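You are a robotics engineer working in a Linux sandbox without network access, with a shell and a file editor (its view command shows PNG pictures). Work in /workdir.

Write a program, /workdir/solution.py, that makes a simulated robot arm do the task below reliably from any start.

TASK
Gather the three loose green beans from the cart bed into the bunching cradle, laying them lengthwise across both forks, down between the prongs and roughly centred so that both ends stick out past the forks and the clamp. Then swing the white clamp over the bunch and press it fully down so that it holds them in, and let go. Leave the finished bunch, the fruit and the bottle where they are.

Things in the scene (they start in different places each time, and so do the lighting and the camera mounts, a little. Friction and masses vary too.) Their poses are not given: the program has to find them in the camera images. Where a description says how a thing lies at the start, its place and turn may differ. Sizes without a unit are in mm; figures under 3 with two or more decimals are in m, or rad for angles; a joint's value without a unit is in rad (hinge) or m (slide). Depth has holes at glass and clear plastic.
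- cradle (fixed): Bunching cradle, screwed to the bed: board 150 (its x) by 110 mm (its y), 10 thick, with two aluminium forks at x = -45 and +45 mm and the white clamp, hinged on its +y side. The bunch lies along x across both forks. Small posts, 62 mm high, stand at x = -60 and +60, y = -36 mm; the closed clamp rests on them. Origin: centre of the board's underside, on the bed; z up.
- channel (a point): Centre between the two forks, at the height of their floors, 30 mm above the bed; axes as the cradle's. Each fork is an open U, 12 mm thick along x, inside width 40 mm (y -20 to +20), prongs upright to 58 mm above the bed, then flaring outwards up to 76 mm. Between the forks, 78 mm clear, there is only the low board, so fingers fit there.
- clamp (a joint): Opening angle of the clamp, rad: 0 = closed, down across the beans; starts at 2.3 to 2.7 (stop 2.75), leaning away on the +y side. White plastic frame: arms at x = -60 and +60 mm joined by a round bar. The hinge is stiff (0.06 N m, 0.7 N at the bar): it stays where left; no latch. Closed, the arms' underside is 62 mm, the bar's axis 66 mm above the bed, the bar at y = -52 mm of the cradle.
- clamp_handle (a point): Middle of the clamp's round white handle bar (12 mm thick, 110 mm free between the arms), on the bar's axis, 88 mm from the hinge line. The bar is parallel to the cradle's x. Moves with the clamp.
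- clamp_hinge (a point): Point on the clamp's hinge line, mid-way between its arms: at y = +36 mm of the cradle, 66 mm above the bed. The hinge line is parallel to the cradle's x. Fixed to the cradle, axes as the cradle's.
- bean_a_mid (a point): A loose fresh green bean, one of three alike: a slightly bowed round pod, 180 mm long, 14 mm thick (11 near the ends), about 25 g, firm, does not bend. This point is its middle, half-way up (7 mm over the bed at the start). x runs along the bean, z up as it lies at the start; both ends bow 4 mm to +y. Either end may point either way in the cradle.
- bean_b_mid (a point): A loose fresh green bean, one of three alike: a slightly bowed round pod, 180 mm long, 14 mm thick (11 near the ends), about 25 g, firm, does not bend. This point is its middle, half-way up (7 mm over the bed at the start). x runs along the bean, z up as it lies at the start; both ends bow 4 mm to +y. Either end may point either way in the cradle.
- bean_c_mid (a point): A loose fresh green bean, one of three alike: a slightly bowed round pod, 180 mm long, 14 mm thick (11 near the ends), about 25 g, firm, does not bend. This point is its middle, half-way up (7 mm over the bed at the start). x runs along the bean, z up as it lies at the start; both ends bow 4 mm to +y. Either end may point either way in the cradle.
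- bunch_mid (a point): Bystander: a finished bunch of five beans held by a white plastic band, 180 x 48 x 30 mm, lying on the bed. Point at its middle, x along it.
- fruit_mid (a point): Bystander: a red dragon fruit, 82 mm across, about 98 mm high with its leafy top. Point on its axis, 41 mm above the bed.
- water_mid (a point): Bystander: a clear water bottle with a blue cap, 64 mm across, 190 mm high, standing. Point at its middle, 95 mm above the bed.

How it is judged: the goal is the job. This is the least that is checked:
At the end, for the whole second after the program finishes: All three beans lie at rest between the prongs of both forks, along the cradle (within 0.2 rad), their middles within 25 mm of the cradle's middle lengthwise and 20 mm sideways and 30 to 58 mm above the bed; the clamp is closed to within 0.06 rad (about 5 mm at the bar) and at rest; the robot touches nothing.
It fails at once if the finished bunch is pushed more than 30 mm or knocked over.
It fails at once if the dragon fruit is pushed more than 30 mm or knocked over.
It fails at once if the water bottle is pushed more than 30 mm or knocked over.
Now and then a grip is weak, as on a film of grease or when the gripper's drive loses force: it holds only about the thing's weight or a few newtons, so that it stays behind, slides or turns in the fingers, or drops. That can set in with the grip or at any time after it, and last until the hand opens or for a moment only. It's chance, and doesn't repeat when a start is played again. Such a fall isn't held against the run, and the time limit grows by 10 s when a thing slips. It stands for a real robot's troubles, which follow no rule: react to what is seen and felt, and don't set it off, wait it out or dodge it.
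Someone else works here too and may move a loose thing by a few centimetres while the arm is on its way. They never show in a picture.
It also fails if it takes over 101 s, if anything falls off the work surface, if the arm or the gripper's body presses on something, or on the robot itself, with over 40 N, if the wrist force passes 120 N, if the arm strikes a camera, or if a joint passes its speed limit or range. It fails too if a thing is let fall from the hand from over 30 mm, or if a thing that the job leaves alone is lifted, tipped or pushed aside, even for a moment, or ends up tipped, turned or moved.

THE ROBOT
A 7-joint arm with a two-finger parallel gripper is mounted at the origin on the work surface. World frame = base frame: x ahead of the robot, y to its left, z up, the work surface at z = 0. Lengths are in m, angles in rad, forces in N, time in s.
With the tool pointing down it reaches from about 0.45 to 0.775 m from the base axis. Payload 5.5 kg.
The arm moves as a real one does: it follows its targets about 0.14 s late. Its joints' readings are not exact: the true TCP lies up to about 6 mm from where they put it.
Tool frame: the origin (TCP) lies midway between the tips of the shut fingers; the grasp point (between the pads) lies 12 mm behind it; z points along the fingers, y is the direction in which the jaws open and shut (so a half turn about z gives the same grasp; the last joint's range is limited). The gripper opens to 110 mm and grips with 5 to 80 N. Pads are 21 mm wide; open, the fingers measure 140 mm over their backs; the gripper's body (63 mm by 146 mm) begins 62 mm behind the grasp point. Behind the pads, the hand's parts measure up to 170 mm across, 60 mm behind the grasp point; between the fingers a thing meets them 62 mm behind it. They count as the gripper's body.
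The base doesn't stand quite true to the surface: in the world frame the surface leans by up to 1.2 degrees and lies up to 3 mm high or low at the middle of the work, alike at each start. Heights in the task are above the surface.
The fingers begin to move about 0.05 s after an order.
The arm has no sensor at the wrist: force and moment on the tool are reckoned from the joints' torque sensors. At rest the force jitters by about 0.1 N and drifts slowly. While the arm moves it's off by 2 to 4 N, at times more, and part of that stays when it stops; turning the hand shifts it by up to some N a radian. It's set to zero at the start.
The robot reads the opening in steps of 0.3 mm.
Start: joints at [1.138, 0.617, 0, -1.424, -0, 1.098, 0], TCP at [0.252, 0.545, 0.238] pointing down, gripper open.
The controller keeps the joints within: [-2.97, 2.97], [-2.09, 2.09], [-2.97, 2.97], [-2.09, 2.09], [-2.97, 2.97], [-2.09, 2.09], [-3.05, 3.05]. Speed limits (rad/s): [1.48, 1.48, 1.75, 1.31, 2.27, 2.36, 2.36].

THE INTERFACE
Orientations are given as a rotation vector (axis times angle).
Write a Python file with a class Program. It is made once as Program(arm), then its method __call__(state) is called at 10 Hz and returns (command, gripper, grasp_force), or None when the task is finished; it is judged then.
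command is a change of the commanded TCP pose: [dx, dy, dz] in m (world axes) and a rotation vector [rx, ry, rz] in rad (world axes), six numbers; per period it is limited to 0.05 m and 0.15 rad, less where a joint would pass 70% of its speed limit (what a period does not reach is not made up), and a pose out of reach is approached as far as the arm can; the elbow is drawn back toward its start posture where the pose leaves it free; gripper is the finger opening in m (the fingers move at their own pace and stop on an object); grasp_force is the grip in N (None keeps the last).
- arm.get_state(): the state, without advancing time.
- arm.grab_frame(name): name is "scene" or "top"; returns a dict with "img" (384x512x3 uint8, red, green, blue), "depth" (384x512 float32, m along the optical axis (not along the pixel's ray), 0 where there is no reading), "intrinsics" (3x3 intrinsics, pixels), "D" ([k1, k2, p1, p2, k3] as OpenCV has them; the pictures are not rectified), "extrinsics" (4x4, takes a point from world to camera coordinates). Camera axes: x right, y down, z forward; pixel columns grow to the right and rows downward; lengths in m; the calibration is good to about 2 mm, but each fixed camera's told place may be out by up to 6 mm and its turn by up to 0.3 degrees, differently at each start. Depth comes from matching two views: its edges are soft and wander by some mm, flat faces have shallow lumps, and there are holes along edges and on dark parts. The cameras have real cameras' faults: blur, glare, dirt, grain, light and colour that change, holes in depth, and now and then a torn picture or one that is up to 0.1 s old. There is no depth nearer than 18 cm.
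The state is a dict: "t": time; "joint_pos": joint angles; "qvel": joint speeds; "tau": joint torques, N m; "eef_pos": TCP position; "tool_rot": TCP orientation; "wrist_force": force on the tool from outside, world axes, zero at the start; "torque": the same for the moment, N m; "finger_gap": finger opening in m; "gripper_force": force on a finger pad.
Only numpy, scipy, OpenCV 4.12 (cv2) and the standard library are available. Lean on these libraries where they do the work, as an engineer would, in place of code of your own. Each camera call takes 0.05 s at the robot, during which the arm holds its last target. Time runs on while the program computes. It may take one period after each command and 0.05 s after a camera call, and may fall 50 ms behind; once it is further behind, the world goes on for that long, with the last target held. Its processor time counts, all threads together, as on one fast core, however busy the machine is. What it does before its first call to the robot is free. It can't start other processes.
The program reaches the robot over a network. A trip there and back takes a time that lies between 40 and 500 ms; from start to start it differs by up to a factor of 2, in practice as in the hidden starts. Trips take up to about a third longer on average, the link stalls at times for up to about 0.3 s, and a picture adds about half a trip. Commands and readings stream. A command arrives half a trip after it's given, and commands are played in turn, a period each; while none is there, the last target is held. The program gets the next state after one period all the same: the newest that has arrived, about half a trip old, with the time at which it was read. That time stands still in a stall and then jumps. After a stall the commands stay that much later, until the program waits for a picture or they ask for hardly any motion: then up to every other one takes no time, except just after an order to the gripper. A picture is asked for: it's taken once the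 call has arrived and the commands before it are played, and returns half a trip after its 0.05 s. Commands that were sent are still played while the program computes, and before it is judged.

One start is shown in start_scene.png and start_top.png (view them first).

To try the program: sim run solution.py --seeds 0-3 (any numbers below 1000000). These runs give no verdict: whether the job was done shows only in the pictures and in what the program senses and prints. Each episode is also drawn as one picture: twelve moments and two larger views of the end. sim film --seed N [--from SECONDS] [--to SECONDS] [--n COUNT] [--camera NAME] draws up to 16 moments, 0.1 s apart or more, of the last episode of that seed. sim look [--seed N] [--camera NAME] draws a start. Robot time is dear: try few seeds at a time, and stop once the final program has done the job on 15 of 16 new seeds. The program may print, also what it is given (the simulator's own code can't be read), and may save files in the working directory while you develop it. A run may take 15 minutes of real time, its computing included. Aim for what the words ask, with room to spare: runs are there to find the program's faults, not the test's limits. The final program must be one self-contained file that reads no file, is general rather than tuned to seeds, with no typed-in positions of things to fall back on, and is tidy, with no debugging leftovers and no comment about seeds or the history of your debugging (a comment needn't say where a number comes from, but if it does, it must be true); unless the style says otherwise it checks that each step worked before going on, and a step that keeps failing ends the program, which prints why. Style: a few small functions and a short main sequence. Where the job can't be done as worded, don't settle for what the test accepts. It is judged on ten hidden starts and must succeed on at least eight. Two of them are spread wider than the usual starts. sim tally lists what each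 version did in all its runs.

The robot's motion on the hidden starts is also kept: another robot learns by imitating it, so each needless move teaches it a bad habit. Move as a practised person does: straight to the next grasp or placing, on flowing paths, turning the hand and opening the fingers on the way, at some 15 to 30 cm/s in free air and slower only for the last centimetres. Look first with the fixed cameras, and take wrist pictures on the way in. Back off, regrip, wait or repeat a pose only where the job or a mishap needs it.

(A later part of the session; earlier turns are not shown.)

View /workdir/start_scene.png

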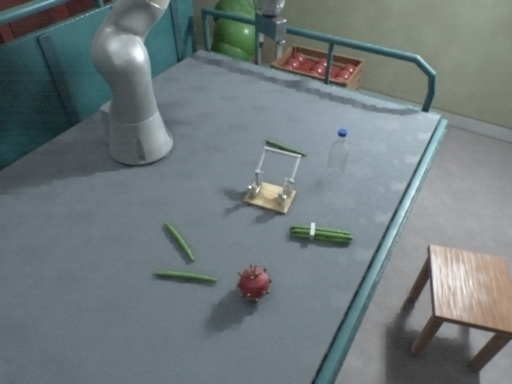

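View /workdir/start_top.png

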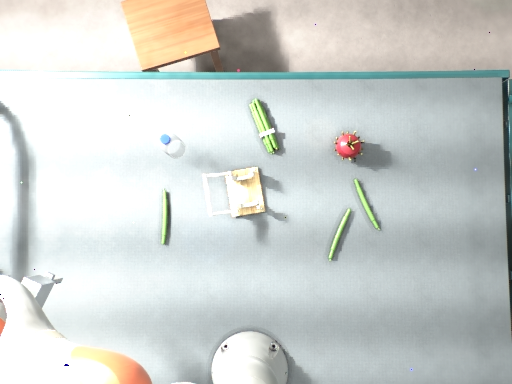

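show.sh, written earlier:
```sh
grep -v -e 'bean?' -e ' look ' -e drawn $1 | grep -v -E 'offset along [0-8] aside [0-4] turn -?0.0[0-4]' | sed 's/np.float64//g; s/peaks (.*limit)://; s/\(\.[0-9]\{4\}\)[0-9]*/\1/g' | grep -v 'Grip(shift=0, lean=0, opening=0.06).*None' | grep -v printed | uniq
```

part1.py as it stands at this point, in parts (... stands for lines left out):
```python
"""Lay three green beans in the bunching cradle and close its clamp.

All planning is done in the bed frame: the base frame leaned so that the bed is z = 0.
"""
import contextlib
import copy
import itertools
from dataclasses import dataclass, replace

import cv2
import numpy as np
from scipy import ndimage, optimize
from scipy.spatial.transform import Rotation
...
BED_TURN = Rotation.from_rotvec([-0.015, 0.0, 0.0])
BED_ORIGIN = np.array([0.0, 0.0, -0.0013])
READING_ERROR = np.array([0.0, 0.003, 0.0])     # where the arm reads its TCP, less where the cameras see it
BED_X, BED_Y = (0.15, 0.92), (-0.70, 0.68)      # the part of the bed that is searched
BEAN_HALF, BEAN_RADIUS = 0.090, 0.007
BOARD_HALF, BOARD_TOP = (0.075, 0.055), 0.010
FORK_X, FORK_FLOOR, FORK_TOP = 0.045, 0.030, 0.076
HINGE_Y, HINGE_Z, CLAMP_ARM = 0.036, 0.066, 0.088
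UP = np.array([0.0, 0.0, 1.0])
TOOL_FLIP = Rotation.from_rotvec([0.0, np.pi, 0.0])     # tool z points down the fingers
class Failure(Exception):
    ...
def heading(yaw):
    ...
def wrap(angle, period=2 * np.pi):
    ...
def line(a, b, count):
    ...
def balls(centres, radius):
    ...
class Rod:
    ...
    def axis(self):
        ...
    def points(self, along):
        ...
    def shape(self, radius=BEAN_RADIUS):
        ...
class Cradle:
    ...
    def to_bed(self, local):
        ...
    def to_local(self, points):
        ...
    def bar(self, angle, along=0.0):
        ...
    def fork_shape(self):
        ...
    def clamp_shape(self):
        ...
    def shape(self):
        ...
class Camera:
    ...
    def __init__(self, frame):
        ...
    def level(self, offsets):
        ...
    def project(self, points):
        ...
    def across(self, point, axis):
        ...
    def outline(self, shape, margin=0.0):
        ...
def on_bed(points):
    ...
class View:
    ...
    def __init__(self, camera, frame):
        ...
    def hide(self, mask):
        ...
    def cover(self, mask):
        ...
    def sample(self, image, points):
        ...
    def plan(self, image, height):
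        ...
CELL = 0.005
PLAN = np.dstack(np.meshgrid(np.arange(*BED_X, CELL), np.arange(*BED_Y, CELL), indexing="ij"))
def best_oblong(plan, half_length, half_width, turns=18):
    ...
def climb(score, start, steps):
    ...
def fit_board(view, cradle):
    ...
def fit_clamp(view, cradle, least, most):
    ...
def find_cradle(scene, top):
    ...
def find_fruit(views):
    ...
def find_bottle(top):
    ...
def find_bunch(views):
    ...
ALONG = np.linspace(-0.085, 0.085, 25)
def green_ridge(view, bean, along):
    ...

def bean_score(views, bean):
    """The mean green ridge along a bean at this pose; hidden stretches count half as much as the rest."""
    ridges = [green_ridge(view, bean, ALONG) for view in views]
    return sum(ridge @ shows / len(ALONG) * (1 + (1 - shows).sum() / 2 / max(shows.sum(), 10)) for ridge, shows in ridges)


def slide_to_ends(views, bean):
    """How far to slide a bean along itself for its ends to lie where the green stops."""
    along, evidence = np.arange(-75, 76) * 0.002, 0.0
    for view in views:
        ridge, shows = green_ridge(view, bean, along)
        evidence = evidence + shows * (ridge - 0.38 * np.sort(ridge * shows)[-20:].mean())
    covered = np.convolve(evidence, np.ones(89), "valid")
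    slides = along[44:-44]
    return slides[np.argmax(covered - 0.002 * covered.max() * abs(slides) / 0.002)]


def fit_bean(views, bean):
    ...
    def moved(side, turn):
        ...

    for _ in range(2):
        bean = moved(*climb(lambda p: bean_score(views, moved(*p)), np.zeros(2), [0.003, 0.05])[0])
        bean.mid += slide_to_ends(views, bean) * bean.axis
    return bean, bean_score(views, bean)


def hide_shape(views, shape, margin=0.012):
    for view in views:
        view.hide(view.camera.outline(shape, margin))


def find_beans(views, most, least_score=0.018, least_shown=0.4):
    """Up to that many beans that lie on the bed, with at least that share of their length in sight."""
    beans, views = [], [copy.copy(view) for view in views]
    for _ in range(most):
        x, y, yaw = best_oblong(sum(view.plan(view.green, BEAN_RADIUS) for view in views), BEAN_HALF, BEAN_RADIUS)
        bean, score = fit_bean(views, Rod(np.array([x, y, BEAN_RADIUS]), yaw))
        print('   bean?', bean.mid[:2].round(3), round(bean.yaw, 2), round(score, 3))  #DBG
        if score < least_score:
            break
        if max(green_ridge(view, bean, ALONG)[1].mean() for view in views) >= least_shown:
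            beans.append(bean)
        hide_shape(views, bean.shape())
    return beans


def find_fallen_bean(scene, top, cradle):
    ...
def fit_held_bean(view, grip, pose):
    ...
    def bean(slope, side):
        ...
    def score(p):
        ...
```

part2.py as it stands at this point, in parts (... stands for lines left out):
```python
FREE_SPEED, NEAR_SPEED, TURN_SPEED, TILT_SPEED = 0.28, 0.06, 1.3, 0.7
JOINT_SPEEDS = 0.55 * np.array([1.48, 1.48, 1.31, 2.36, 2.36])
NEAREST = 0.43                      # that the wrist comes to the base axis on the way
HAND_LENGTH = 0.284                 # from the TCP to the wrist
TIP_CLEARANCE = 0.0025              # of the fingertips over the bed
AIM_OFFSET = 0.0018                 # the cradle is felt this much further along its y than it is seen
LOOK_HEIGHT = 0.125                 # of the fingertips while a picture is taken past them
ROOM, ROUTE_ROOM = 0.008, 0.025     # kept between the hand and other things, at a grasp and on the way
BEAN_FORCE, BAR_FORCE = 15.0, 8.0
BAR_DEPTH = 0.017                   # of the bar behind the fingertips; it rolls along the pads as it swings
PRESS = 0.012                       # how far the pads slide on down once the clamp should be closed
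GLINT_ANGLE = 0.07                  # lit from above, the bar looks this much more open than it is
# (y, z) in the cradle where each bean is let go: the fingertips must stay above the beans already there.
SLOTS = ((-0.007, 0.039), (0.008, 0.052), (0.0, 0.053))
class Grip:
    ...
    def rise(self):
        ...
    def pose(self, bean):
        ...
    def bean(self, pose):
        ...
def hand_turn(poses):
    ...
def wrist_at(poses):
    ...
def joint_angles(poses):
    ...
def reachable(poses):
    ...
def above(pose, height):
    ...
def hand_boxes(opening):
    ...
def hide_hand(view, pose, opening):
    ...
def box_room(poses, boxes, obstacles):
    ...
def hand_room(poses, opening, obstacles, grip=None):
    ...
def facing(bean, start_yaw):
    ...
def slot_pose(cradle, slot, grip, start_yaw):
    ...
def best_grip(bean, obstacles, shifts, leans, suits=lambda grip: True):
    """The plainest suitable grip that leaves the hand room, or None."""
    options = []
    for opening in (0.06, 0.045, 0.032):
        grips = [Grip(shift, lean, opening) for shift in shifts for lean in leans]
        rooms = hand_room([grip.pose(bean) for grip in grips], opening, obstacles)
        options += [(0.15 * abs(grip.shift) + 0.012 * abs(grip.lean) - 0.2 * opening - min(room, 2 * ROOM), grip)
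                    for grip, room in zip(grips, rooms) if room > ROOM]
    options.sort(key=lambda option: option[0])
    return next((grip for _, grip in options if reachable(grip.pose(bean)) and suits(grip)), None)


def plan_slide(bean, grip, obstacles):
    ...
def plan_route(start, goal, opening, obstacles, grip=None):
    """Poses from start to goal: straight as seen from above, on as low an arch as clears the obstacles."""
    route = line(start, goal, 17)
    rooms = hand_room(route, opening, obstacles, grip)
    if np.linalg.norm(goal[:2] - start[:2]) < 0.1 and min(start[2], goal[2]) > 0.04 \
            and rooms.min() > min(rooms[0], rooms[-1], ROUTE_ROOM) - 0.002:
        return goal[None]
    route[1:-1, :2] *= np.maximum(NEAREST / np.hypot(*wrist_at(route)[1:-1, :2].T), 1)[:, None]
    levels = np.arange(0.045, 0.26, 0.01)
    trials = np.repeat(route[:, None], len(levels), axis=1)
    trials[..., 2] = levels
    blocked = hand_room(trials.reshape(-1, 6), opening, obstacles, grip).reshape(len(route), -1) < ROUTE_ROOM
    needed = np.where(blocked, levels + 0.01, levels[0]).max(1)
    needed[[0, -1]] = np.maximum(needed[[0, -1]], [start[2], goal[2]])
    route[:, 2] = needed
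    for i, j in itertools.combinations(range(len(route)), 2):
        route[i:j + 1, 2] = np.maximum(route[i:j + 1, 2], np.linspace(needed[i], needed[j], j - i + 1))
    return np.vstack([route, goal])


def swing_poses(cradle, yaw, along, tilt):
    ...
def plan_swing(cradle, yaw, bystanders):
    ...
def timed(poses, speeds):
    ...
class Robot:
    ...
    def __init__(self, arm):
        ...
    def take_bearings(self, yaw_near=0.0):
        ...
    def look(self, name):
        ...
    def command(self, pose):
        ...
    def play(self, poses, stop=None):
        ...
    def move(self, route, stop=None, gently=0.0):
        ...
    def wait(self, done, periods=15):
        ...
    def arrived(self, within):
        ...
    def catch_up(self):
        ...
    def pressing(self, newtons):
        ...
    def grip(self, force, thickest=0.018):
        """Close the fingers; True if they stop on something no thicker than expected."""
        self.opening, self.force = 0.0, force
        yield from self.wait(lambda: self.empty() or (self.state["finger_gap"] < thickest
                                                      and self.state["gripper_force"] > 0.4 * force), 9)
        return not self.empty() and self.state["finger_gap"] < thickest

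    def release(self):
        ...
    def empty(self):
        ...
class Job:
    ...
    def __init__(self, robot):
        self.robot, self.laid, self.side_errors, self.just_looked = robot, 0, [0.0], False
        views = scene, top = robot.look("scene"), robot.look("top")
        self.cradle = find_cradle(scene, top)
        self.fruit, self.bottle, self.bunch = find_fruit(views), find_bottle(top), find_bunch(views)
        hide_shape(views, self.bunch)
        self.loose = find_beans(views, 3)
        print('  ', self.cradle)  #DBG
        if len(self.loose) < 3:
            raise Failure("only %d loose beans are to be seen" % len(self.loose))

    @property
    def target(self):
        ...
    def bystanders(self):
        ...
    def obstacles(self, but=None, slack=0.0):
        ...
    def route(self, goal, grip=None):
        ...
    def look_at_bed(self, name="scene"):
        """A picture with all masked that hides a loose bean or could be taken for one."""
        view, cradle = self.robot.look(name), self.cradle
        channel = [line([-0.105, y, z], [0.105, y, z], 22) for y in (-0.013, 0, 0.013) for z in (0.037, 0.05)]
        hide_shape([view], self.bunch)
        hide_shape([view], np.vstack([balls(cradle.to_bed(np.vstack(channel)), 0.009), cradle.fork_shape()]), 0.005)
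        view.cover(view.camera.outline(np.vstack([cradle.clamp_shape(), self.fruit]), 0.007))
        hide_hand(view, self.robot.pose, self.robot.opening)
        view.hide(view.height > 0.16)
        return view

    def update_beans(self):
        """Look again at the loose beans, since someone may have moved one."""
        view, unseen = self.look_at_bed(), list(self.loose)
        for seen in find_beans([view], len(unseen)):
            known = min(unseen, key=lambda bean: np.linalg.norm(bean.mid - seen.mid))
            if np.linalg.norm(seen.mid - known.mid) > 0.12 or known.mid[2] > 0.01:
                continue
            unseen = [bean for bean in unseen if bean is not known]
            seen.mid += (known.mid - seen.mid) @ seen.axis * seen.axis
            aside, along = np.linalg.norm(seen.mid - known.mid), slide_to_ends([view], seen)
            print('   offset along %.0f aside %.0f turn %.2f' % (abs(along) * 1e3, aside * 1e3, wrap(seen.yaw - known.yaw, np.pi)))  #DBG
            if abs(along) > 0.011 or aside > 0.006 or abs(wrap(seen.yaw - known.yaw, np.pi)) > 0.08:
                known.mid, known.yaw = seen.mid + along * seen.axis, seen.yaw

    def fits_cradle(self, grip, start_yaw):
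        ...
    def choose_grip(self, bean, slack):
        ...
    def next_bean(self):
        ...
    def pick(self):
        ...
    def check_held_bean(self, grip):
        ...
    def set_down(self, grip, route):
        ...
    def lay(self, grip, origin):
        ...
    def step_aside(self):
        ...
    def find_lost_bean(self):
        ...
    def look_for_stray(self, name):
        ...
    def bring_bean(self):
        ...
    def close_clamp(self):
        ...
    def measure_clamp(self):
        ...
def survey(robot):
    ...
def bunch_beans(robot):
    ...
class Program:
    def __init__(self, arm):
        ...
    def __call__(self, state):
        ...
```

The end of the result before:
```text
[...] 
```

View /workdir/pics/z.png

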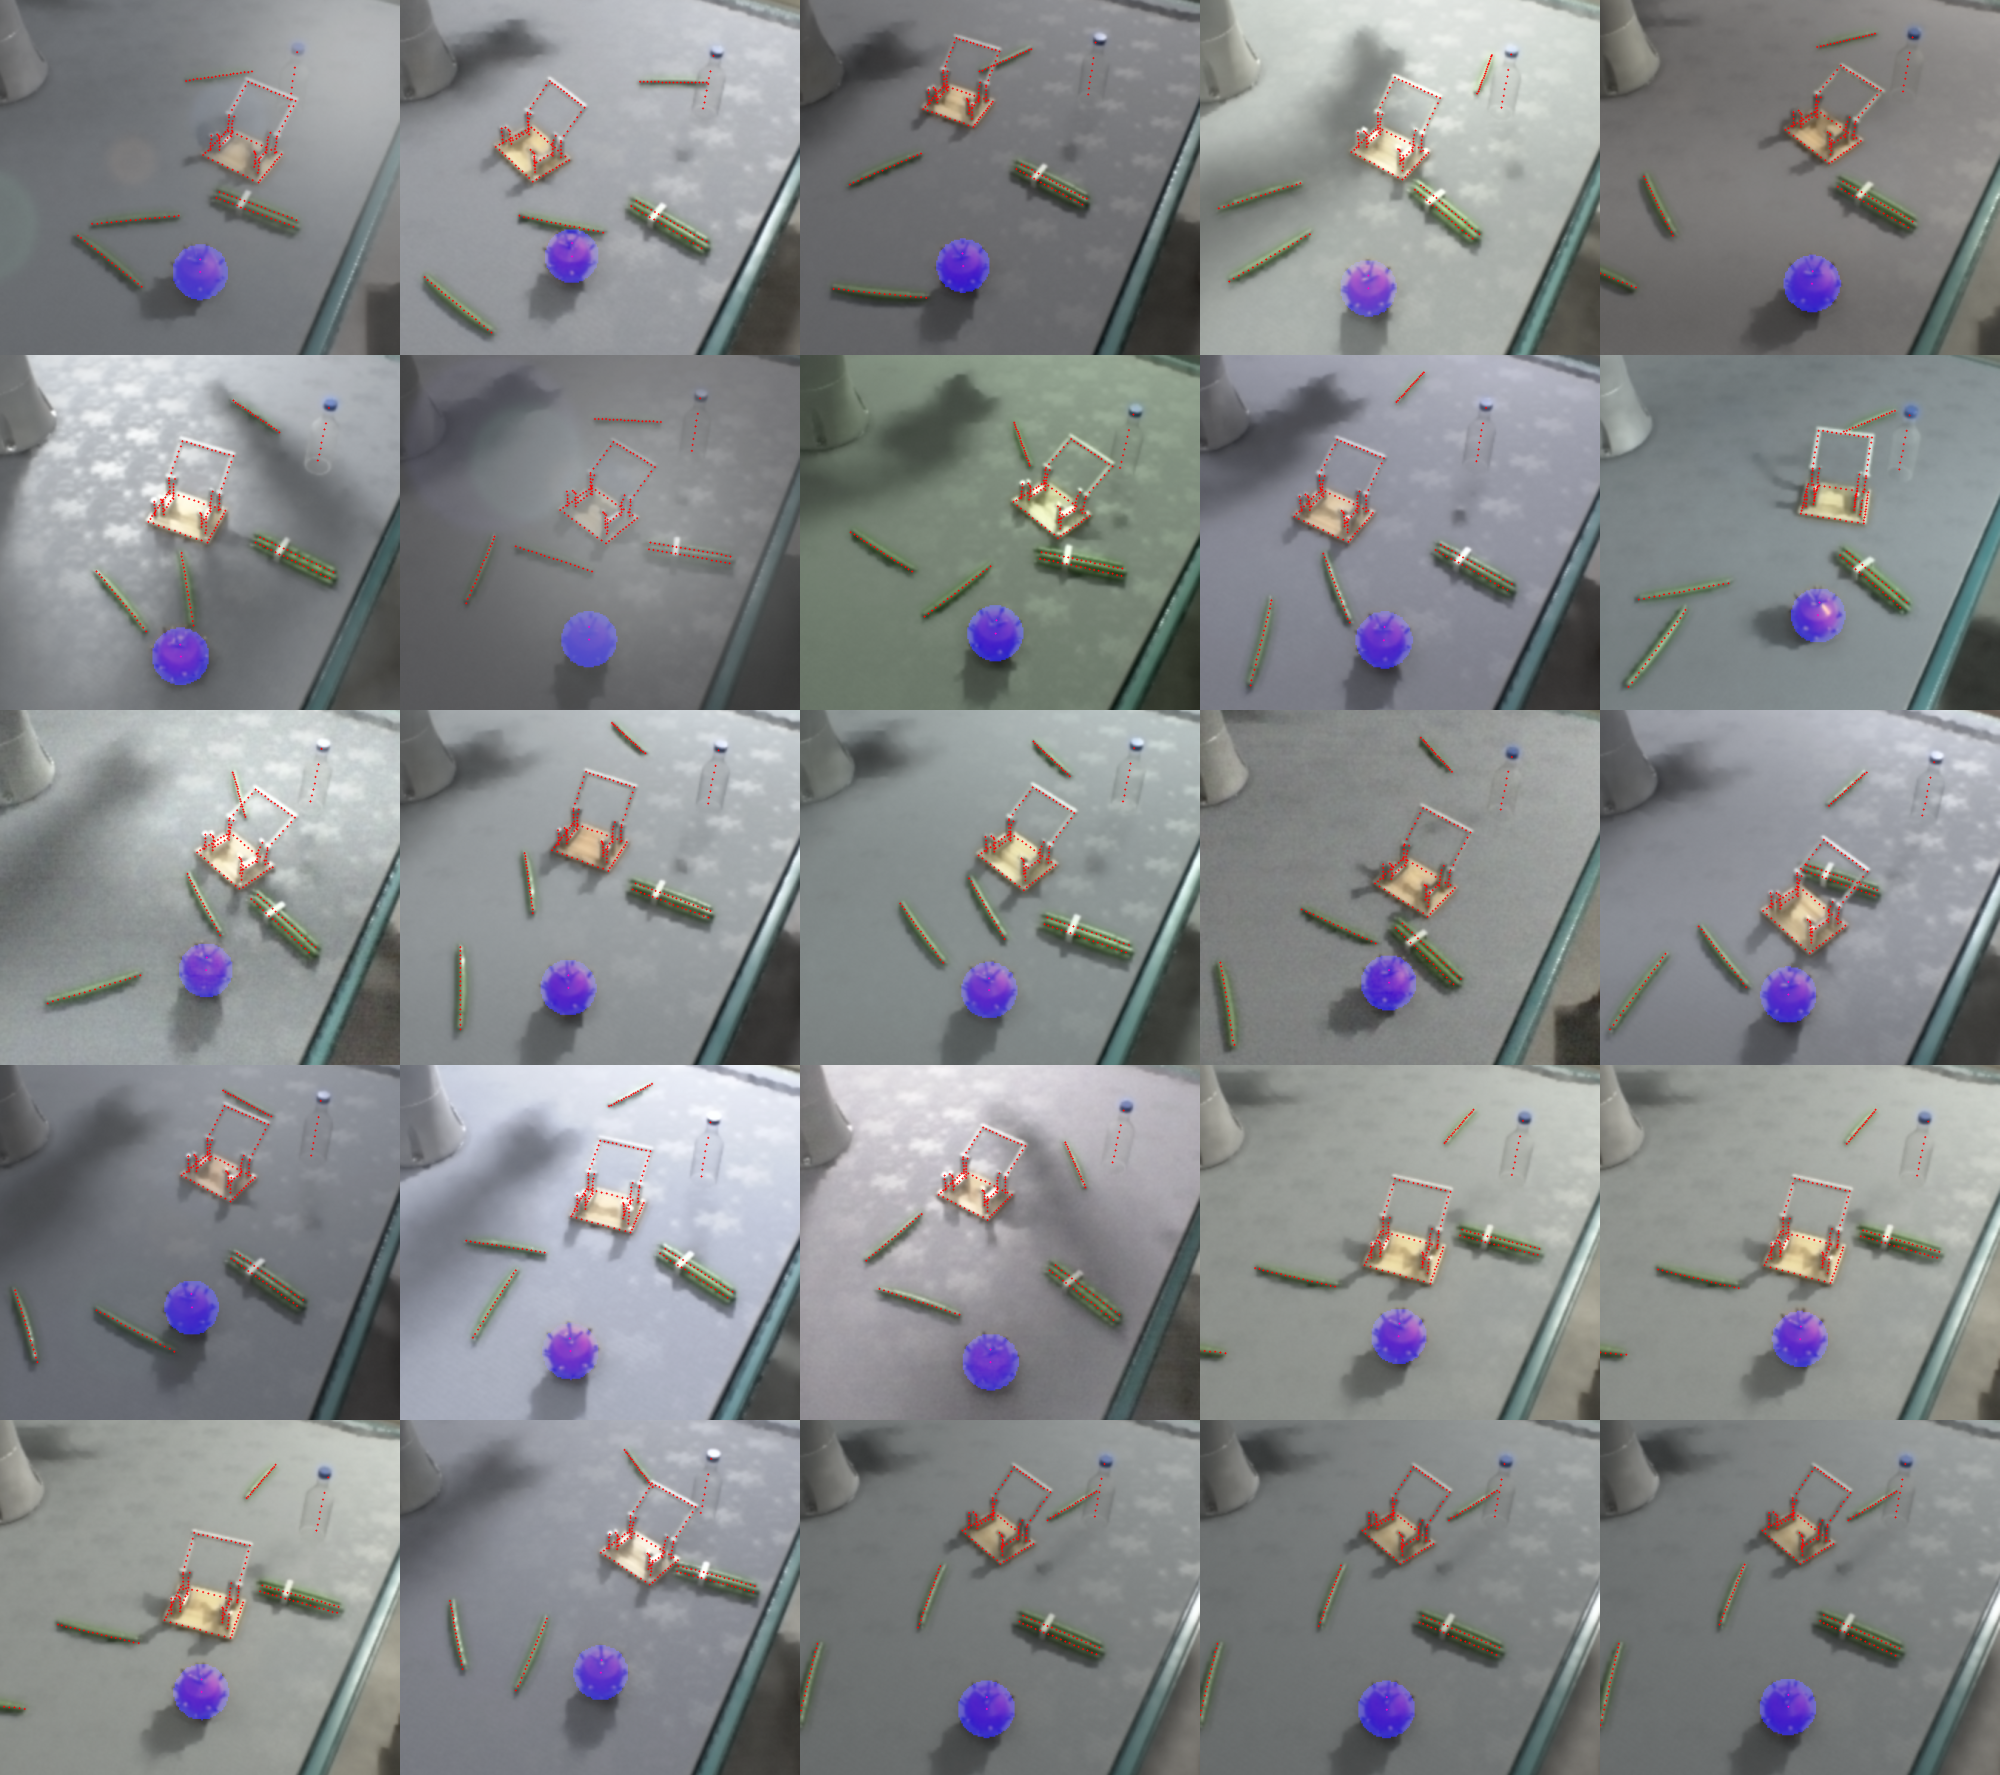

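```bash
cd /workdir; python3 - <<'E'
def R(a,b):
    global s
    assert a in s,a
    s=s.replace(a,b)
s=open('part1.py').read()
R("def hide_shape(views, shape, margin=0.012)","def hide_shape(views, shape, margin=0.015)")
R("least_score=0.018","least_score=0.015")
open('part1.py','w').write(s)
s=open('part2.py').read()
R('''            raise Failure("only %d loose beans are to be seen" % len(self.loose))
''','''            raise Failure("only %d loose beans are to be seen" % len(self.loose))
        faint = min(bean_score([scene], bean) for bean in self.loose) < 0.028
        self.bean_cameras = ("scene", "top") if faint else ("scene",)
''')
R('''        view, unseen = self.look_at_bed(), list(self.loose)
        for seen in find_beans([view], len(unseen)):''','''        views, unseen = [self.look_at_bed(name) for name in self.bean_cameras], list(self.loose)
        for seen in find_beans(views, len(unseen)):''')
R("slide_to_ends([view], seen)","slide_to_ends(views, seen)")
R("        view.hide(view.height > 0.16)\n","        view.hide(ndimage.maximum_filter(view.height, 7) > 0.2)\n")
open('part2.py','w').write(s)
E
cat > syn.py <<'E'
import re,sys,time,collections
exec(re.sub(r'.*#DBG\n','',open('part1.py').read()+open('part2.py').read()))
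from scipy.spatial.distance import cdist
rng=np.random.default_rng(int(sys.argv[1])); U=rng.uniform
def gap(a,b): return (cdist(a[:,:2],b[:,:2])-a[:,3:]-b[:,3]).min()
class RB: pass
cnt=collections.Counter(); worst=[]; tm=[]
for it in range(150):
  while 1:
    c=Cradle(U(.43,.70),U(-.14,.14),U(-.5,.5),U(2.3,2.7)); m=np.r_[U(.66,.78),U(-.4,-.22),.041]; fruit=np.vstack([balls(m,.048),balls(m+UP*.04,.022)])
    cap=np.r_[U(.68,.78),U(.2,.35),.188]; bottle=np.vstack([balls(line([*cap[:2],.02],[*cap[:2],.133],7),.034),balls(cap-UP*.012,.018)])
    mid=np.r_[U(.65,.82),U(-.18,0.02),.015]; y=U(-.5,.5); bunch=np.vstack([Rod(mid+s*.009*heading(y+np.pi/2),y).shape(.016) for s in(-1,1)])
    B=[Rod(np.r_[U(.44,.72)*heading(s*U(.2,1.0))[:2],.007],U(0,np.pi)) for s in(1,-1,-1)]
    sh=[c.shape(),fruit,bottle,bunch]+[b.shape() for b in B]
    if all(gap(a,b)>.01 for a,b in itertools.combinations(sh,2)) and gap(sh[0],bottle)>.025:break
  j=Job.__new__(Job); j.robot=r=RB(); r.pose=np.array([.25,.545,.24,1.138,0,0]); r.opening=.06
  j.cradle,j.fruit,j.bottle,j.bunch,j.loose,j.laid,j.side_errors=c,fruit,bottle,bunch,B,0,[0]
  def go(route,grip=None,tag=''):
    P=timed(np.vstack([r.pose,route]),np.full(len(route),.28)); Q=P.copy()
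    for i in range(1,len(Q)): Q[i]=Q[i-1]+.6*(P[i]-Q[i-1])
    Q=np.vstack([Q,(Q[1:]+Q[:-1])/2]); q=joint_angles(Q)
    worst.append((hand_room(Q,r.opening,j.bystanders(),grip).min(),hand_room(Q,min(r.opening,.03),c.clamp_shape(),grip).min(),q[:,2].min(),q[:,2].max(),q[:,3].min(),abs(q[:,4]).max(),tag)); r.pose=route[-1]
  try:
    for k in range(7):
      if not j.loose:break
      t=time.process_time(); b,(g,p,sl)=j.next_bean(); tm.append(time.process_time()-t); r.opening=g.opening
      go(j.route(above(p,LOOK_HEIGHT)),tag='hover'); j.loose=[o for o in j.loose if o is not b]; go(np.array([*j.route(above(p,p[2]+.055)),p]),tag='down'); r.opening=.014
      if sl is not None: cnt['slide']+=1; go(sl,tag='slide'); j.loose.append(g.bean(sl[-1])); continue
      cnt['plain' if g.shift==g.lean==0 else 'odd']+=1
      p=slot_pose(j.target,j.laid,g,r.pose[3]); go(j.route(np.r_[p[:2],LOOK_HEIGHT,p[3:]],g),g,'carry'); r.pose=p; j.laid+=1
    yaw=facing(Rod(c.to_bed([0,0,0]),c.yaw),r.pose[3]).yaw; sw,r.opening=plan_swing(c,yaw,j.bystanders()); go(j.route(above(sw[0],sw[0,2]+.05)),tag='bar')
    cnt['swingspeed>.68']+=(abs(np.diff(joint_angles(sw),axis=0))/JOINT_SPEEDS*5.5).max()>.68
    cnt['ok' if j.laid==3 else 'loop']+=1
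  except Failure as f: cnt[str(f)]+=1; print(f,c,[(b.mid[:2].round(3),round(b.yaw,2)) for b in j.loose],m.round(3),cap.round(3))
print(cnt,'plan time',max(tm))
for i,sg in enumerate((1,1,1,-1,1,-1)): print(['bystander','clamp','elbowmin','elbowmax','bend','q7'][i],[(round(float(w[i]),3),w[-1]) for w in sorted(worst,key=lambda w:sg*w[i])[:8]])
E
OMP_NUM_THREADS=1 python3 syn.py 0 & OMP_NUM_THREADS=1 python3 syn.py 1 > s1.txt; wait; cat s1.txt
```

```text
there is no room to grip a bean without touching something else Cradle(x=0.5466962169997867, y=0.05212375707402714, yaw=0.2492157234817357, clamp=2.479088214492005) [(array([0.528, 0.236]), 0.25)] [ 0.739 -0.287  0.041] [0.728 0.209 0.188]
Counter({'plain': 419, 'ok': 149, 'odd': 30, 'slide': 4, 'there is no room to grip a bean without touching something else': 1, 'swingspeed>.68': np.int64(0)}) plan time 0.07423964899999902
bystander [(0.008, 'carry'), (0.008, 'carry'), (0.009, 'carry'), (0.01, 'down'), (0.011, 'carry'), (0.012, 'carry'), (0.012, 'carry'), (0.012, 'down')]
clamp [(0.004, 'bar'), (0.005, 'hover'), (0.005, 'bar'), (0.006, 'hover'), (0.006, 'hover'), (0.006, 'hover'), (0.006, 'hover'), (0.007, 'hover')]
elbowmin [(0.825, 'down'), (0.831, 'hover'), (0.856, 'down'), (0.863, 'hover'), (0.894, 'bar'), (0.931, 'bar'), (0.932, 'hover'), (0.938, 'slide')]
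elbowmax [(2.079, 'bar'), (2.078, 'carry'), (2.062, 'bar'), (2.059, 'bar'), (2.049, 'bar'), (2.045, 'carry'), (2.044, 'carry'), (2.044, 'carry')]
bend [(0.267, 'bar'), (0.271, 'bar'), (0.274, 'carry'), (0.276, 'down'), (0.278, 'down'), (0.278, 'carry'), (0.368, 'carry'), (0.377, 'bar')]
q7 [(2.697, 'hover'), (2.676, 'carry'), (2.675, 'hover'), (2.67, 'hover'), (2.669, 'hover'), (2.663, 'carry'), (2.662, 'carry'), (2.66, 'hover')]
Counter({'plain': 431, 'ok': 150, 'odd': 19, 'slide': 9, 'swingspeed>.68': np.int64(0)}) plan time 0.024456959999999306
bystander [(0.006, 'carry'), (0.01, 'down'), (0.011, 'carry'), (0.011, 'carry'), (0.012, 'down'), (0.013, 'carry'), (0.013, 'carry'), (0.014, 'carry')]
clamp [(0.005, 'carry'), (0.006, 'hover'), (0.006, 'hover'), (0.006, 'hover'), (0.006, 'hover'), (0.006, 'hover'), (0.006, 'carry'), (0.007, 'hover')]
elbowmin [(0.0, 'hover'), (0.0, 'down'), (0.515, 'hover'), (0.522, 'slide'), (0.589, 'slide'), (0.598, 'down'), (0.605, 'hover'), (0.639, 'hover')]
elbowmax [(2.195, 'down'), (2.186, 'hover'), (2.059, 'hover'), (2.055, 'bar'), (2.055, 'bar'), (2.053, 'carry'), (2.049, 'carry'), (2.047, 'bar')]
bend [(0.271, 'hover'), (0.282, 'bar'), (0.359, 'hover'), (0.415, 'carry'), (0.415, 'carry'), (0.415, 'carry'), (0.418, 'carry'), (0.419, 'down')]
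q7 [(2.688, 'hover'), (2.67, 'carry'), (2.669, 'down'), (2.669, 'carry'), (2.656, 'hover'), (2.655, 'hover'), (2.654, 'hover'), (2.648, 'carry')]
```

```bash
cd /workdir; python3 - <<'E'
def R(a,b):
    global s
    assert a in s,a
    s=s.replace(a,b)
s=open('part2.py').read()
R('''    options.sort(key=lambda option: option[0])
    return next((grip for _, grip in options if reachable(grip.pose(bean)) and suits(grip)), None)
''','''    for _, grip in sorted(options, key=lambda option: option[0]):
        if reachable([grip.pose(bean), above(grip.pose(bean), LOOK_HEIGHT)]) and suits(grip):
            return grip
    return None
''')
R("ROOM, ROUTE_ROOM = 0.008, 0.025","ROOM, ROUTE_ROOM = 0.008, 0.030")
R("route = line(start, goal, 17)","route = line(start, goal, 21)")
open('part2.py','w').write(s)
s=open('syn.py').read()
R("abs(q[:,4]).max(),tag))","abs(q[:,4]).max(),tag+' %.3f'%hand_room(r.pose,r.opening,j.bystanders(),grip)[0]))")
open('syn.py','w').write(s)
E
OMP_NUM_THREADS=1 python3 syn.py 0 & OMP_NUM_THREADS=1 python3 syn.py 1 > s1.txt; wait; cat s1.txt; cat part1.py part2.py | grep -v '#DBG' > solution.py; awk 'length>120' solution.py; wc -l solution.py; sed -n '/^class Job/,$p' solution.py
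```

```text
there is no room to grip a bean without touching something else Cradle(x=0.5466962169997867, y=0.05212375707402714, yaw=0.2492157234817357, clamp=2.479088214492005) [(array([0.528, 0.236]), 0.25)] [ 0.739 -0.287  0.041] [0.728 0.209 0.188]
Counter({'plain': 419, 'ok': 149, 'odd': 30, 'slide': 4, 'there is no room to grip a bean without touching something else': 1, 'swingspeed>.68': np.int64(0)}) plan time 0.0759911190000011
bystander [(0.008, 'carry 0.008'), (0.008, 'carry 0.008'), (0.009, 'carry 0.009'), (0.01, 'down 0.097'), (0.011, 'carry 0.010'), (0.012, 'carry 0.012'), (0.012, 'down 0.069'), (0.013, 'carry 0.013')]
clamp [(0.004, 'bar 0.119'), (0.005, 'hover 0.108'), (0.005, 'bar 0.088'), (0.006, 'hover 0.096'), (0.006, 'hover 0.124'), (0.006, 'hover 0.178'), (0.006, 'hover 0.146'), (0.007, 'hover 0.132')]
elbowmin [(0.825, 'down 0.148'), (0.831, 'hover 0.104'), (0.856, 'down 0.113'), (0.863, 'hover 0.187'), (0.893, 'bar 0.104'), (0.929, 'bar 0.090'), (0.931, 'hover 0.052'), (0.938, 'slide 0.098')]
elbowmax [(2.08, 'bar 0.191'), (2.078, 'carry 0.015'), (2.061, 'bar 0.126'), (2.059, 'bar 0.173'), (2.049, 'bar 0.227'), (2.045, 'carry 0.301'), (2.044, 'carry 0.279'), (2.044, 'carry 0.273')]
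bend [(0.266, 'bar 0.191'), (0.271, 'bar 0.119'), (0.274, 'carry 0.147'), (0.276, 'down 0.246'), (0.278, 'down 0.077'), (0.278, 'carry 0.011'), (0.369, 'carry 0.015'), (0.377, 'bar 0.112')]
q7 [(2.697, 'hover 0.204'), (2.676, 'carry 0.042'), (2.675, 'hover 0.161'), (2.67, 'hover 0.199'), (2.669, 'hover 0.105'), (2.662, 'carry 0.171'), (2.662, 'carry 0.132'), (2.66, 'hover 0.104')]
Counter({'plain': 431, 'ok': 150, 'odd': 19, 'slide': 9, 'swingspeed>.68': np.int64(0)}) plan time 0.019483496999999517
bystander [(0.007, 'carry 0.007'), (0.01, 'down 0.097'), (0.011, 'carry 0.010'), (0.011, 'carry 0.011'), (0.012, 'down 0.044'), (0.013, 'carry 0.011'), (0.013, 'carry 0.013'), (0.015, 'down 0.073')]
clamp [(0.005, 'carry 0.014'), (0.006, 'hover 0.154'), (0.006, 'hover 0.131'), (0.006, 'hover 0.164'), (0.006, 'hover 0.154'), (0.006, 'hover 0.084'), (0.007, 'hover 0.134'), (0.007, 'hover 0.092')]
elbowmin [(0.474, 'hover 0.117'), (0.483, 'slide 0.087'), (0.515, 'hover 0.060'), (0.522, 'slide 0.048'), (0.598, 'down 0.079'), (0.604, 'hover 0.200'), (0.613, 'down 0.098'), (0.62, 'hover 0.131')]
elbowmax [(2.061, 'hover 0.181'), (2.06, 'hover 0.211'), (2.056, 'bar 0.225'), (2.055, 'bar 0.209'), (2.055, 'down 0.195'), (2.053, 'carry 0.011'), (2.051, 'slide 0.147'), (2.049, 'carry 0.015')]
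bend [(0.253, 'hover 0.181'), (0.255, 'slide 0.147'), (0.271, 'hover 0.211'), (0.282, 'bar 0.225'), (0.307, 'down 0.195'), (0.415, 'carry 0.323'), (0.415, 'carry 0.248'), (0.415, 'carry 0.187')]
q7 [(2.688, 'hover 0.100'), (2.67, 'carry 0.263'), (2.669, 'down 0.312'), (2.669, 'carry 0.278'), (2.656, 'hover 0.069'), (2.655, 'hover 0.073'), (2.654, 'hover 0.116'), (2.648, 'carry 0.339')]
    return sum(ridge @ shows / len(ALONG) * (1 + (1 - shows).sum() / 2 / max(shows.sum(), 10)) for ridge, shows in ridges)
    seconds = np.max([np.linalg.norm(steps[:, :3], axis=1) / speeds, np.linalg.norm(steps[:, 3:] / [TURN_SPEED, TILT_SPEED, TILT_SPEED], axis=1),
        landed = yield from robot.move([*self.route(above(pose, pose[2] + 0.055)), pose], robot.pressing(20), gently=0.012)
965 solution.py
class Job:
    """What is known of the scene, and the steps of the work."""

    def __init__(self, robot):
        self.robot, self.laid, self.side_errors, self.just_looked = robot, 0, [0.0], False
        views = scene, top = robot.look("scene"), robot.look("top")
        self.cradle = find_cradle(scene, top)
        self.fruit, self.bottle, self.bunch = find_fruit(views), find_bottle(top), find_bunch(views)
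        hide_shape(views, self.bunch)
        self.loose = find_beans(views, 3)
        if len(self.loose) < 3:
            raise Failure("only %d loose beans are to be seen" % len(self.loose))
        faint = min(bean_score([scene], bean) for bean in self.loose) < 0.028
        self.bean_cameras = ("scene", "top") if faint else ("scene",)

    @property
    def target(self):
        """The cradle as the arm must aim for it, after what the held beans showed of the camera's error."""
        x, y, _ = self.cradle.to_bed([0, AIM_OFFSET - np.mean(self.side_errors), 0])
        return replace(self.cradle, x=x, y=y)

    def bystanders(self):
        return np.vstack([self.fruit, self.bottle, self.bunch])

    def obstacles(self, but=None, slack=0.0):
        """All that the hand must miss; slack shrinks the things that it may safely brush."""
        laid = [Rod(self.cradle.to_bed([0, y, z]), self.cradle.yaw) for y, z in ((-0.009, 0.037), (0.009, 0.037))]
        beans = [bean.shape() for bean in self.loose + laid[:self.laid] if bean is not but]
        return np.vstack([np.vstack([self.cradle.shape(), *beans]) - [0, 0, 0, slack], self.bystanders()])

    def route(self, goal, grip=None):
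        return plan_route(self.robot.pose, goal, max(self.robot.opening, 0.03), self.obstacles(), grip)

    def look_at_bed(self, name="scene"):
        """A picture with all masked that hides a loose bean or could be taken for one."""
        view, cradle = self.robot.look(name), self.cradle
        channel = [line([-0.105, y, z], [0.105, y, z], 22) for y in (-0.013, 0, 0.013) for z in (0.037, 0.05)]
        hide_shape([view], self.bunch)
        hide_shape([view], np.vstack([balls(cradle.to_bed(np.vstack(channel)), 0.009), cradle.fork_shape()]), 0.005)
        view.cover(view.camera.outline(np.vstack([cradle.clamp_shape(), self.fruit]), 0.007))
        hide_hand(view, self.robot.pose, self.robot.opening)
        view.hide(ndimage.maximum_filter(view.height, 7) > 0.2)
        return view

    def update_beans(self):
        """Look again at the loose beans, since someone may have moved one."""
        views, unseen = [self.look_at_bed(name) for name in self.bean_cameras], list(self.loose)
        for seen in find_beans(views, len(unseen)):
            known = min(unseen, key=lambda bean: np.linalg.norm(bean.mid - seen.mid))
            if np.linalg.norm(seen.mid - known.mid) > 0.12 or known.mid[2] > 0.01:
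                continue
            unseen = [bean for bean in unseen if bean is not known]
            seen.mid += (known.mid - seen.mid) @ seen.axis * seen.axis
            aside, along = np.linalg.norm(seen.mid - known.mid), slide_to_ends(views, seen)
            if abs(along) > 0.011 or aside > 0.006 or abs(wrap(seen.yaw - known.yaw, np.pi)) > 0.08:
                known.mid, known.yaw = seen.mid + along * seen.axis, seen.yaw

    def fits_cradle(self, grip, start_yaw):
        """Whether the hand has room to lay a bean that it holds in this way."""
        if abs(grip.shift) < 0.012 and grip.lean == 0:
            return True
        pose = slot_pose(self.target, self.laid, grip, start_yaw)
        return (reachable(pose) and hand_room(pose, 0.03, self.bystanders())[0] > ROOM / 2
                and hand_room(pose, 0.028, np.vstack([self.target.fork_shape(), self.target.clamp_shape()]))[0] > 0.004)

    def choose_grip(self, bean, slack):
        """(grip, hand pose, route to draw the bean clear first or None), or None if it cannot be gripped."""
        obstacles = self.obstacles(bean, slack)
        bean = facing(bean, self.robot.pose[3])
        overhead = np.vstack([self.cradle.clamp_shape(), self.fruit * [1, 1, 1, 0.7]])
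        if bean.mid[2] > 0.01 or box_room(Grip().pose(bean), [(BEAN_HALF, BEAN_RADIUS, 0, 0)], overhead)[0] > 0:
            grip = best_grip(bean, obstacles, (0, -0.01, 0.01, -0.018, 0.018), (0, -0.2, 0.2, -0.4, 0.4),
                             lambda grip: self.fits_cradle(grip, bean.yaw))
            if grip:
                return grip, grip.pose(bean), None
        for shifts in ((0, -0.025, 0.025, -0.05, 0.05), (-0.07, 0.07)):
            grip = best_grip(bean, obstacles, shifts, (0, -0.3, 0.3, -0.6, 0.6))
            slide = plan_slide(bean, grip, obstacles) if grip else None
            if slide is not None:
                return grip, grip.pose(bean), slide
        return None

    def next_bean(self):
        """(bean, its grip): the nearest bean that can go straight to the cradle, else one that can be gripped."""
        beans = sorted(self.loose, key=lambda bean: np.linalg.norm(bean.mid - self.robot.pose[:3]))
        for slack in (0.0, 0.006):
            options = [(bean, choice) for bean in beans if (choice := self.choose_grip(bean, slack))]
            if options:
                return min(options, key=lambda option: option[1][2] is not None)
        raise Failure("there is no room to grip a bean without touching something else")

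    def pick(self):
        """Go to a bean, look again from just above it and grip it: (grip, hand pose, slide), None for a miss."""
        robot = self.robot
        for _ in range(4):
            bean, (grip, pose, slide) = self.next_bean()
            robot.opening, hover = grip.opening, above(pose, max(LOOK_HEIGHT, pose[2] + 0.04))
            if self.just_looked and np.linalg.norm(hover[:3] - robot.pose[:3]) < 0.09:
                break
            yield from robot.move(self.route(hover))
            self.update_beans()
            self.just_looked = True
        self.just_looked = False
        yield from robot.catch_up()
        self.loose = [other for other in self.loose if other is not bean]
        landed = yield from robot.move([*self.route(above(pose, pose[2] + 0.055)), pose], robot.pressing(20), gently=0.012)
        if landed and (yield from robot.grip(BEAN_FORCE)):
            return grip, pose, slide
        return None

    def check_held_bean(self, grip):
        """See how the bean sits in the fingers over the cradle; returns the grip as it really is."""
        robot = self.robot
        yield from robot.wait(lambda: robot.arrived(0.012), 5)
        view = robot.look("scene")
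        hide_shape([view], self.bunch, 0.006)
        hide_hand(view, robot.pose, 2 * BEAN_RADIUS)
        seen, side, score = fit_held_bean(view, grip, robot.pose)
        yield from robot.catch_up()
        if score < 0.015 or abs(side) > 0.016:
            return grip
        if abs(seen.lean - grip.lean) < 0.1:
            seen.lean = grip.lean
            self.side_errors.append(side * np.cos(robot.pose[3] - self.cradle.yaw))
        return seen

    def set_down(self, grip, route):
        """Put the bean on the bed at the end of the route, to grip it anew."""
        if not (yield from self.robot.move(route, self.robot.empty, gently=0.012)):
            return False
        yield from self.robot.release()
        self.loose.append(grip.bean(route[-1]))
        return True

    def lay(self, grip, origin):
        """Carry the bean to the cradle and lay it in; False if it is lost on the way."""
        robot = self.robot
        pose = slot_pose(self.target, self.laid, grip, robot.pose[3])
        if not (yield from robot.move(self.route(np.r_[pose[:2], LOOK_HEIGHT, pose[3:]], grip), robot.empty)):
            return False
        seen = yield from self.check_held_bean(grip)
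        if robot.empty():
            return False
        options = (replace(seen, shift=seen.shift + change) for change in (0, -0.005, 0.005, -0.01, 0.01))
        fitting = next((option for option in options if self.fits_cradle(option, robot.pose[3])), None)
        if fitting is None:
            print("A bean sits badly in the fingers; putting it back to grip it anew.")
            grip = replace(grip, shift=seen.shift)
            return (yield from self.set_down(grip, [*self.route(above(origin, 0.1), grip), origin]))
        pose = slot_pose(self.target, self.laid, fitting, robot.pose[3])
        if not (yield from robot.move([np.r_[pose[:2], 0.09, pose[3:]], pose], robot.empty, gently=0.02)):
            return False
        yield from robot.release()
        self.laid += 1
        return True

    def step_aside(self):
        """Move the arm to where it does not hide the cradle from the top camera."""
        pose, cradle = self.robot.pose, self.cradle
        azimuth = np.arctan2(cradle.y, cradle.x) + np.copysign(0.6, cradle.to_local(pose[:3])[1] - 0.02)
        yaw = np.clip(pose[3], azimuth - 2.5, azimuth + 2.5)
        yield from self.robot.move(self.route(np.r_[0.55 * heading(azimuth)[:2], 0.2, yaw, 0, 0]))

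    def find_lost_bean(self):
        """Look for a bean that is neither in the hand nor known to be in the cradle."""
        robot, cradle = self.robot, self.cradle
        robot.opening = max(robot.state["finger_gap"] + 0.014, 0.028)
        yield from robot.wait(lambda: robot.state["gripper_force"] < 1, 6)
        yield from robot.move([above(robot.pose, LOOK_HEIGHT)])
        for bean in find_beans([self.look_for_stray("scene")], 1, 0.025):
            if np.linalg.norm(cradle.to_local(bean.points(ALONG))[:, :2] - [0, 0.06], axis=1).min() > 0.15:
                self.loose.append(bean)
                self.just_looked = True
                return
        over_cradle = np.linalg.norm(cradle.to_local(robot.pose[:3])[:2]) < 0.15
        yield from self.step_aside()
        scene, top = self.look_for_stray("scene"), self.look_for_stray("top")
        fallen = find_fallen_bean(scene, top, cradle)
        found = [fallen] if fallen else find_beans([scene], 1, 0.025)
        if found:
            self.loose += found
        elif over_cradle:
            self.laid += 1      # no green outside the channel: it fell in
        else:
            raise Failure("a bean has fallen where it cannot be seen")

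    def look_for_stray(self, name):
        view = self.look_at_bed(name)
        for bean in self.loose:
            hide_shape([view], bean.shape())
        return view

    def bring_bean(self):
        """One try at taking a bean to the cradle."""
        held = yield from self.pick()
        if held:
            grip, origin, slide = held
            held = yield from (self.lay(grip, origin) if slide is None else self.set_down(grip, slide))
        if not held:
            print("A bean was missed or slipped; looking for it.")
            yield from self.find_lost_bean()

    def close_clamp(self):
        """One try at swinging the clamp down; True if it is then closed."""
        robot, cradle = self.robot, self.target
        yaw = facing(Rod(cradle.to_bed([0, 0, 0]), cradle.yaw), robot.pose[3]).yaw
        swing, robot.opening = plan_swing(cradle, yaw, self.bystanders())
        yield from robot.move(self.route(above(swing[0], swing[0, 2] + 0.05)))
        if find_beans([self.look_at_bed()], 1, 0.025, least_shown=0.2):
            print("A bean is not in the channel.")
            self.laid -= 1
            yield from self.find_lost_bean()
            return False
        yield from robot.catch_up()
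        pressed = robot.pressing(6)
        yield from robot.move(swing[:1], gently=0.008)
        swung = (yield from robot.grip(BAR_FORCE, 0.032)) and (yield from robot.play(swing[1:], robot.empty))
        felt = swung and (yield from robot.wait(pressed, 4))
        yield from robot.release()
        yield from robot.move([above(robot.pose, max(robot.pose[2] + 0.05, 0.14))])
        yield from self.measure_clamp()
        return felt and self.cradle.clamp < 0.06

    def measure_clamp(self):
        """See where the clamp stands; the scene camera cannot tell when it is wide open."""
        angle = fit_clamp(self.robot.look("scene"), self.cradle, -0.1, 2.75)[0] - GLINT_ANGLE
        if angle > 1.6:
            yield from self.step_aside()
            angle = fit_clamp(self.robot.look("top"), self.cradle, 1.4, 2.75)[0]
        self.cradle.clamp = max(angle, 0.0)


def survey(robot):
    """Find everything; the pictures vary, so a failed look is worth repeating."""
    for _ in range(3):
        with contextlib.suppress(Failure):
            return Job(robot)
    return Job(robot)


def bunch_beans(robot):
    job = survey(robot)
    for _ in range(10):
        if job.loose:
            yield from job.bring_bean()
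        elif (yield from job.close_clamp()):
            print("Done: three beans lie in the cradle and the clamp is closed.")
            return
    raise Failure("too many tries, with %d beans in the cradle and the clamp not closed" % job.laid)


class Program:
    def __init__(self, arm):
        self.robot = Robot(arm)
        self.commands = bunch_beans(self.robot)

    def __call__(self, state):
        self.robot.state = state
        try:
            return next(self.commands, None)
        except Failure as failure:
            print("Stopped:", failure)
            return None
```

```bash
cd /workdir; python3 - <<'E'
def R(a,b):
    global s
    assert a in s,a
    s=s.replace(a,b)
def cut(a,b,new):
    global s
    i=s.index(a); j=s.index(b,i); s=s[:i]+new+s[j:]
s=open('part1.py').read()
cut("    ridges = [green_ridge","\n\ndef slide_to_ends",'''    score = 0.0
    for view in views:
        ridge, shows = green_ridge(view, bean, ALONG)
        score += ridge @ shows / len(ALONG) * (1 + (1 - shows).sum() / 2 / max(shows.sum(), 10))
    return score
''')
R("covered - 0.002 * covered.max() * abs(slides) / 0.002)]","covered - covered.max() * abs(slides))]       # in doubt, slide little")
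R('''All planning is done in the bed frame: the base frame leaned so that the bed is z = 0.
''','''Each bean is gripped from above, checked in the fingers over the cradle and let go between the
prongs. The clamp's bar is then gripped lightly, swung over and pressed down. The sequence is in
bunch_beans, at the end. All planning is done in the bed frame: the base frame leaned so that
the bed is z = 0.
''')
open('part1.py','w').write(s)
s=open('part2.py').read()
cut("    seconds = np.max([","    clock =",'''    seconds = np.max([np.linalg.norm(steps[:, :3], axis=1) / speeds,
                      np.linalg.norm(steps[:, 3:] / [TURN_SPEED, TILT_SPEED, TILT_SPEED], axis=1),
                      (abs(np.diff(joint_angles(poses), axis=0)) / JOINT_SPEEDS).max(1)], axis=0)
''')
R('''        landed = yield from robot.move([*self.route(above(pose, pose[2] + 0.055)), pose], robot.pressing(20), gently=0.012)
''','''        descent = [*self.route(above(pose, pose[2] + 0.055)), pose]
        landed = yield from robot.move(descent, robot.pressing(20), gently=0.012)
''')
R('> 0.4 * force), 9)','> 0.3))')
R("self.robot, self.laid, self.side_errors, self.just_looked = robot, 0, [0.0], False\n","self.robot, self.laid, self.side_errors = robot, 0, [0.0]\n        self.just_looked = self.strays_ruled_out = False\n")
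R("            self.laid += 1      # no green outside the channel: it fell in\n","            self.laid += 1      # no green outside the channel: it is in there\n            self.strays_ruled_out = not self.loose\n")
R('''        if find_beans([self.look_at_bed()], 1, 0.025, least_shown=0.2):
''','''        strays = find_beans([self.look_at_bed()], 1, 0.025, least_shown=0.2)
        if strays and not self.strays_ruled_out:
''')
R("A picture with all masked that hides a loose bean or could be taken for one.","A picture, masked wherever something hides a loose bean or could be taken for one.")
open('part2.py','w').write(s)
E
cat part1.py part2.py logtail.py > dev.py; (sim run dev.py --seeds 19; sim run dev.py --seeds 21) > out.txt; sh show.sh out.txt; grep drawn out.txt
```

```text
seed 19: ran (36.53 s, 0.94 s of it while the program computed)
   {'wrist_N': 23.6, 'joint_speed': 0.7}
    /workdir/log/run_3193402069.pkl
       board 0.1553 0.4242 [0.0051 0.0017 0.        ] -0.0041
       Cradle(x=(0.4456), y=(-0.0709), yaw=(-0.3027), clamp=(2.4199))
       held shift 6.0 slope 0.001 side 2.2 score 0.064 0.0135
       held shift 0.0 slope 0.000 side 3.2 score 0.063 0.0135
       Grip(shift=0, lean=-0.6, opening=0.06) [ 0.612 -0.204  0.008  0.326 -0.6    0.   ] [ 0.573 -0.196  0.008  0.326 -0.6    0.   ]
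       RESYNC [-0.0109   0.0210 -0.0042]
       offset along 0 aside 6 turn -0.03
       held shift 0.0 slope -0.000 side 3.2 score 0.064 0.0135
       roll 0.0 -0.016
       pressed True 0.0117 [-0.7 -0.4 15.6] TRUE side 0.4 used 0.3
       closed? -0.0100
    Done: three beans lie in the cradle and the clamp is closed.
1 run
seed 21: ran (29.47 s, 1.08 s of it while the program computed)
   {'wrist_N': 23.45, 'joint_speed': 0.4}
    /workdir/log/run_3226683413.pkl
       board 0.0564 0.2734 [-3.9825e-05  5.4614e-03  0.0000e+00] -0.0055
       Cradle(x=(0.5972), y=(-0.0255), yaw=(-0.2896), clamp=(2.5999))
       held shift 0.0 slope -0.012 side -2.4 score 0.030 0.0135
       offset along 36 aside 107 turn -0.43
       offset along 62 aside 82 turn 0.42
       held shift 2.0 slope -0.000 side -10.6 score 0.012 0.0135
       held shift 8.0 slope 0.000 side -9.0 score 0.021 0.0135
       roll 0.0 -0.016
       pressed True 0.0117 [ 5.1 -9.3  9.2] TRUE side -4.8 used -5.6
       closed? -0.0100
    Done: three beans lie in the cradle and the clamp is closed.
1 run
seed 19 drawn, picture: /workdir/pics/film_57_19.png
seed 21 drawn, picture: /workdir/pics/film_58_21.png
```

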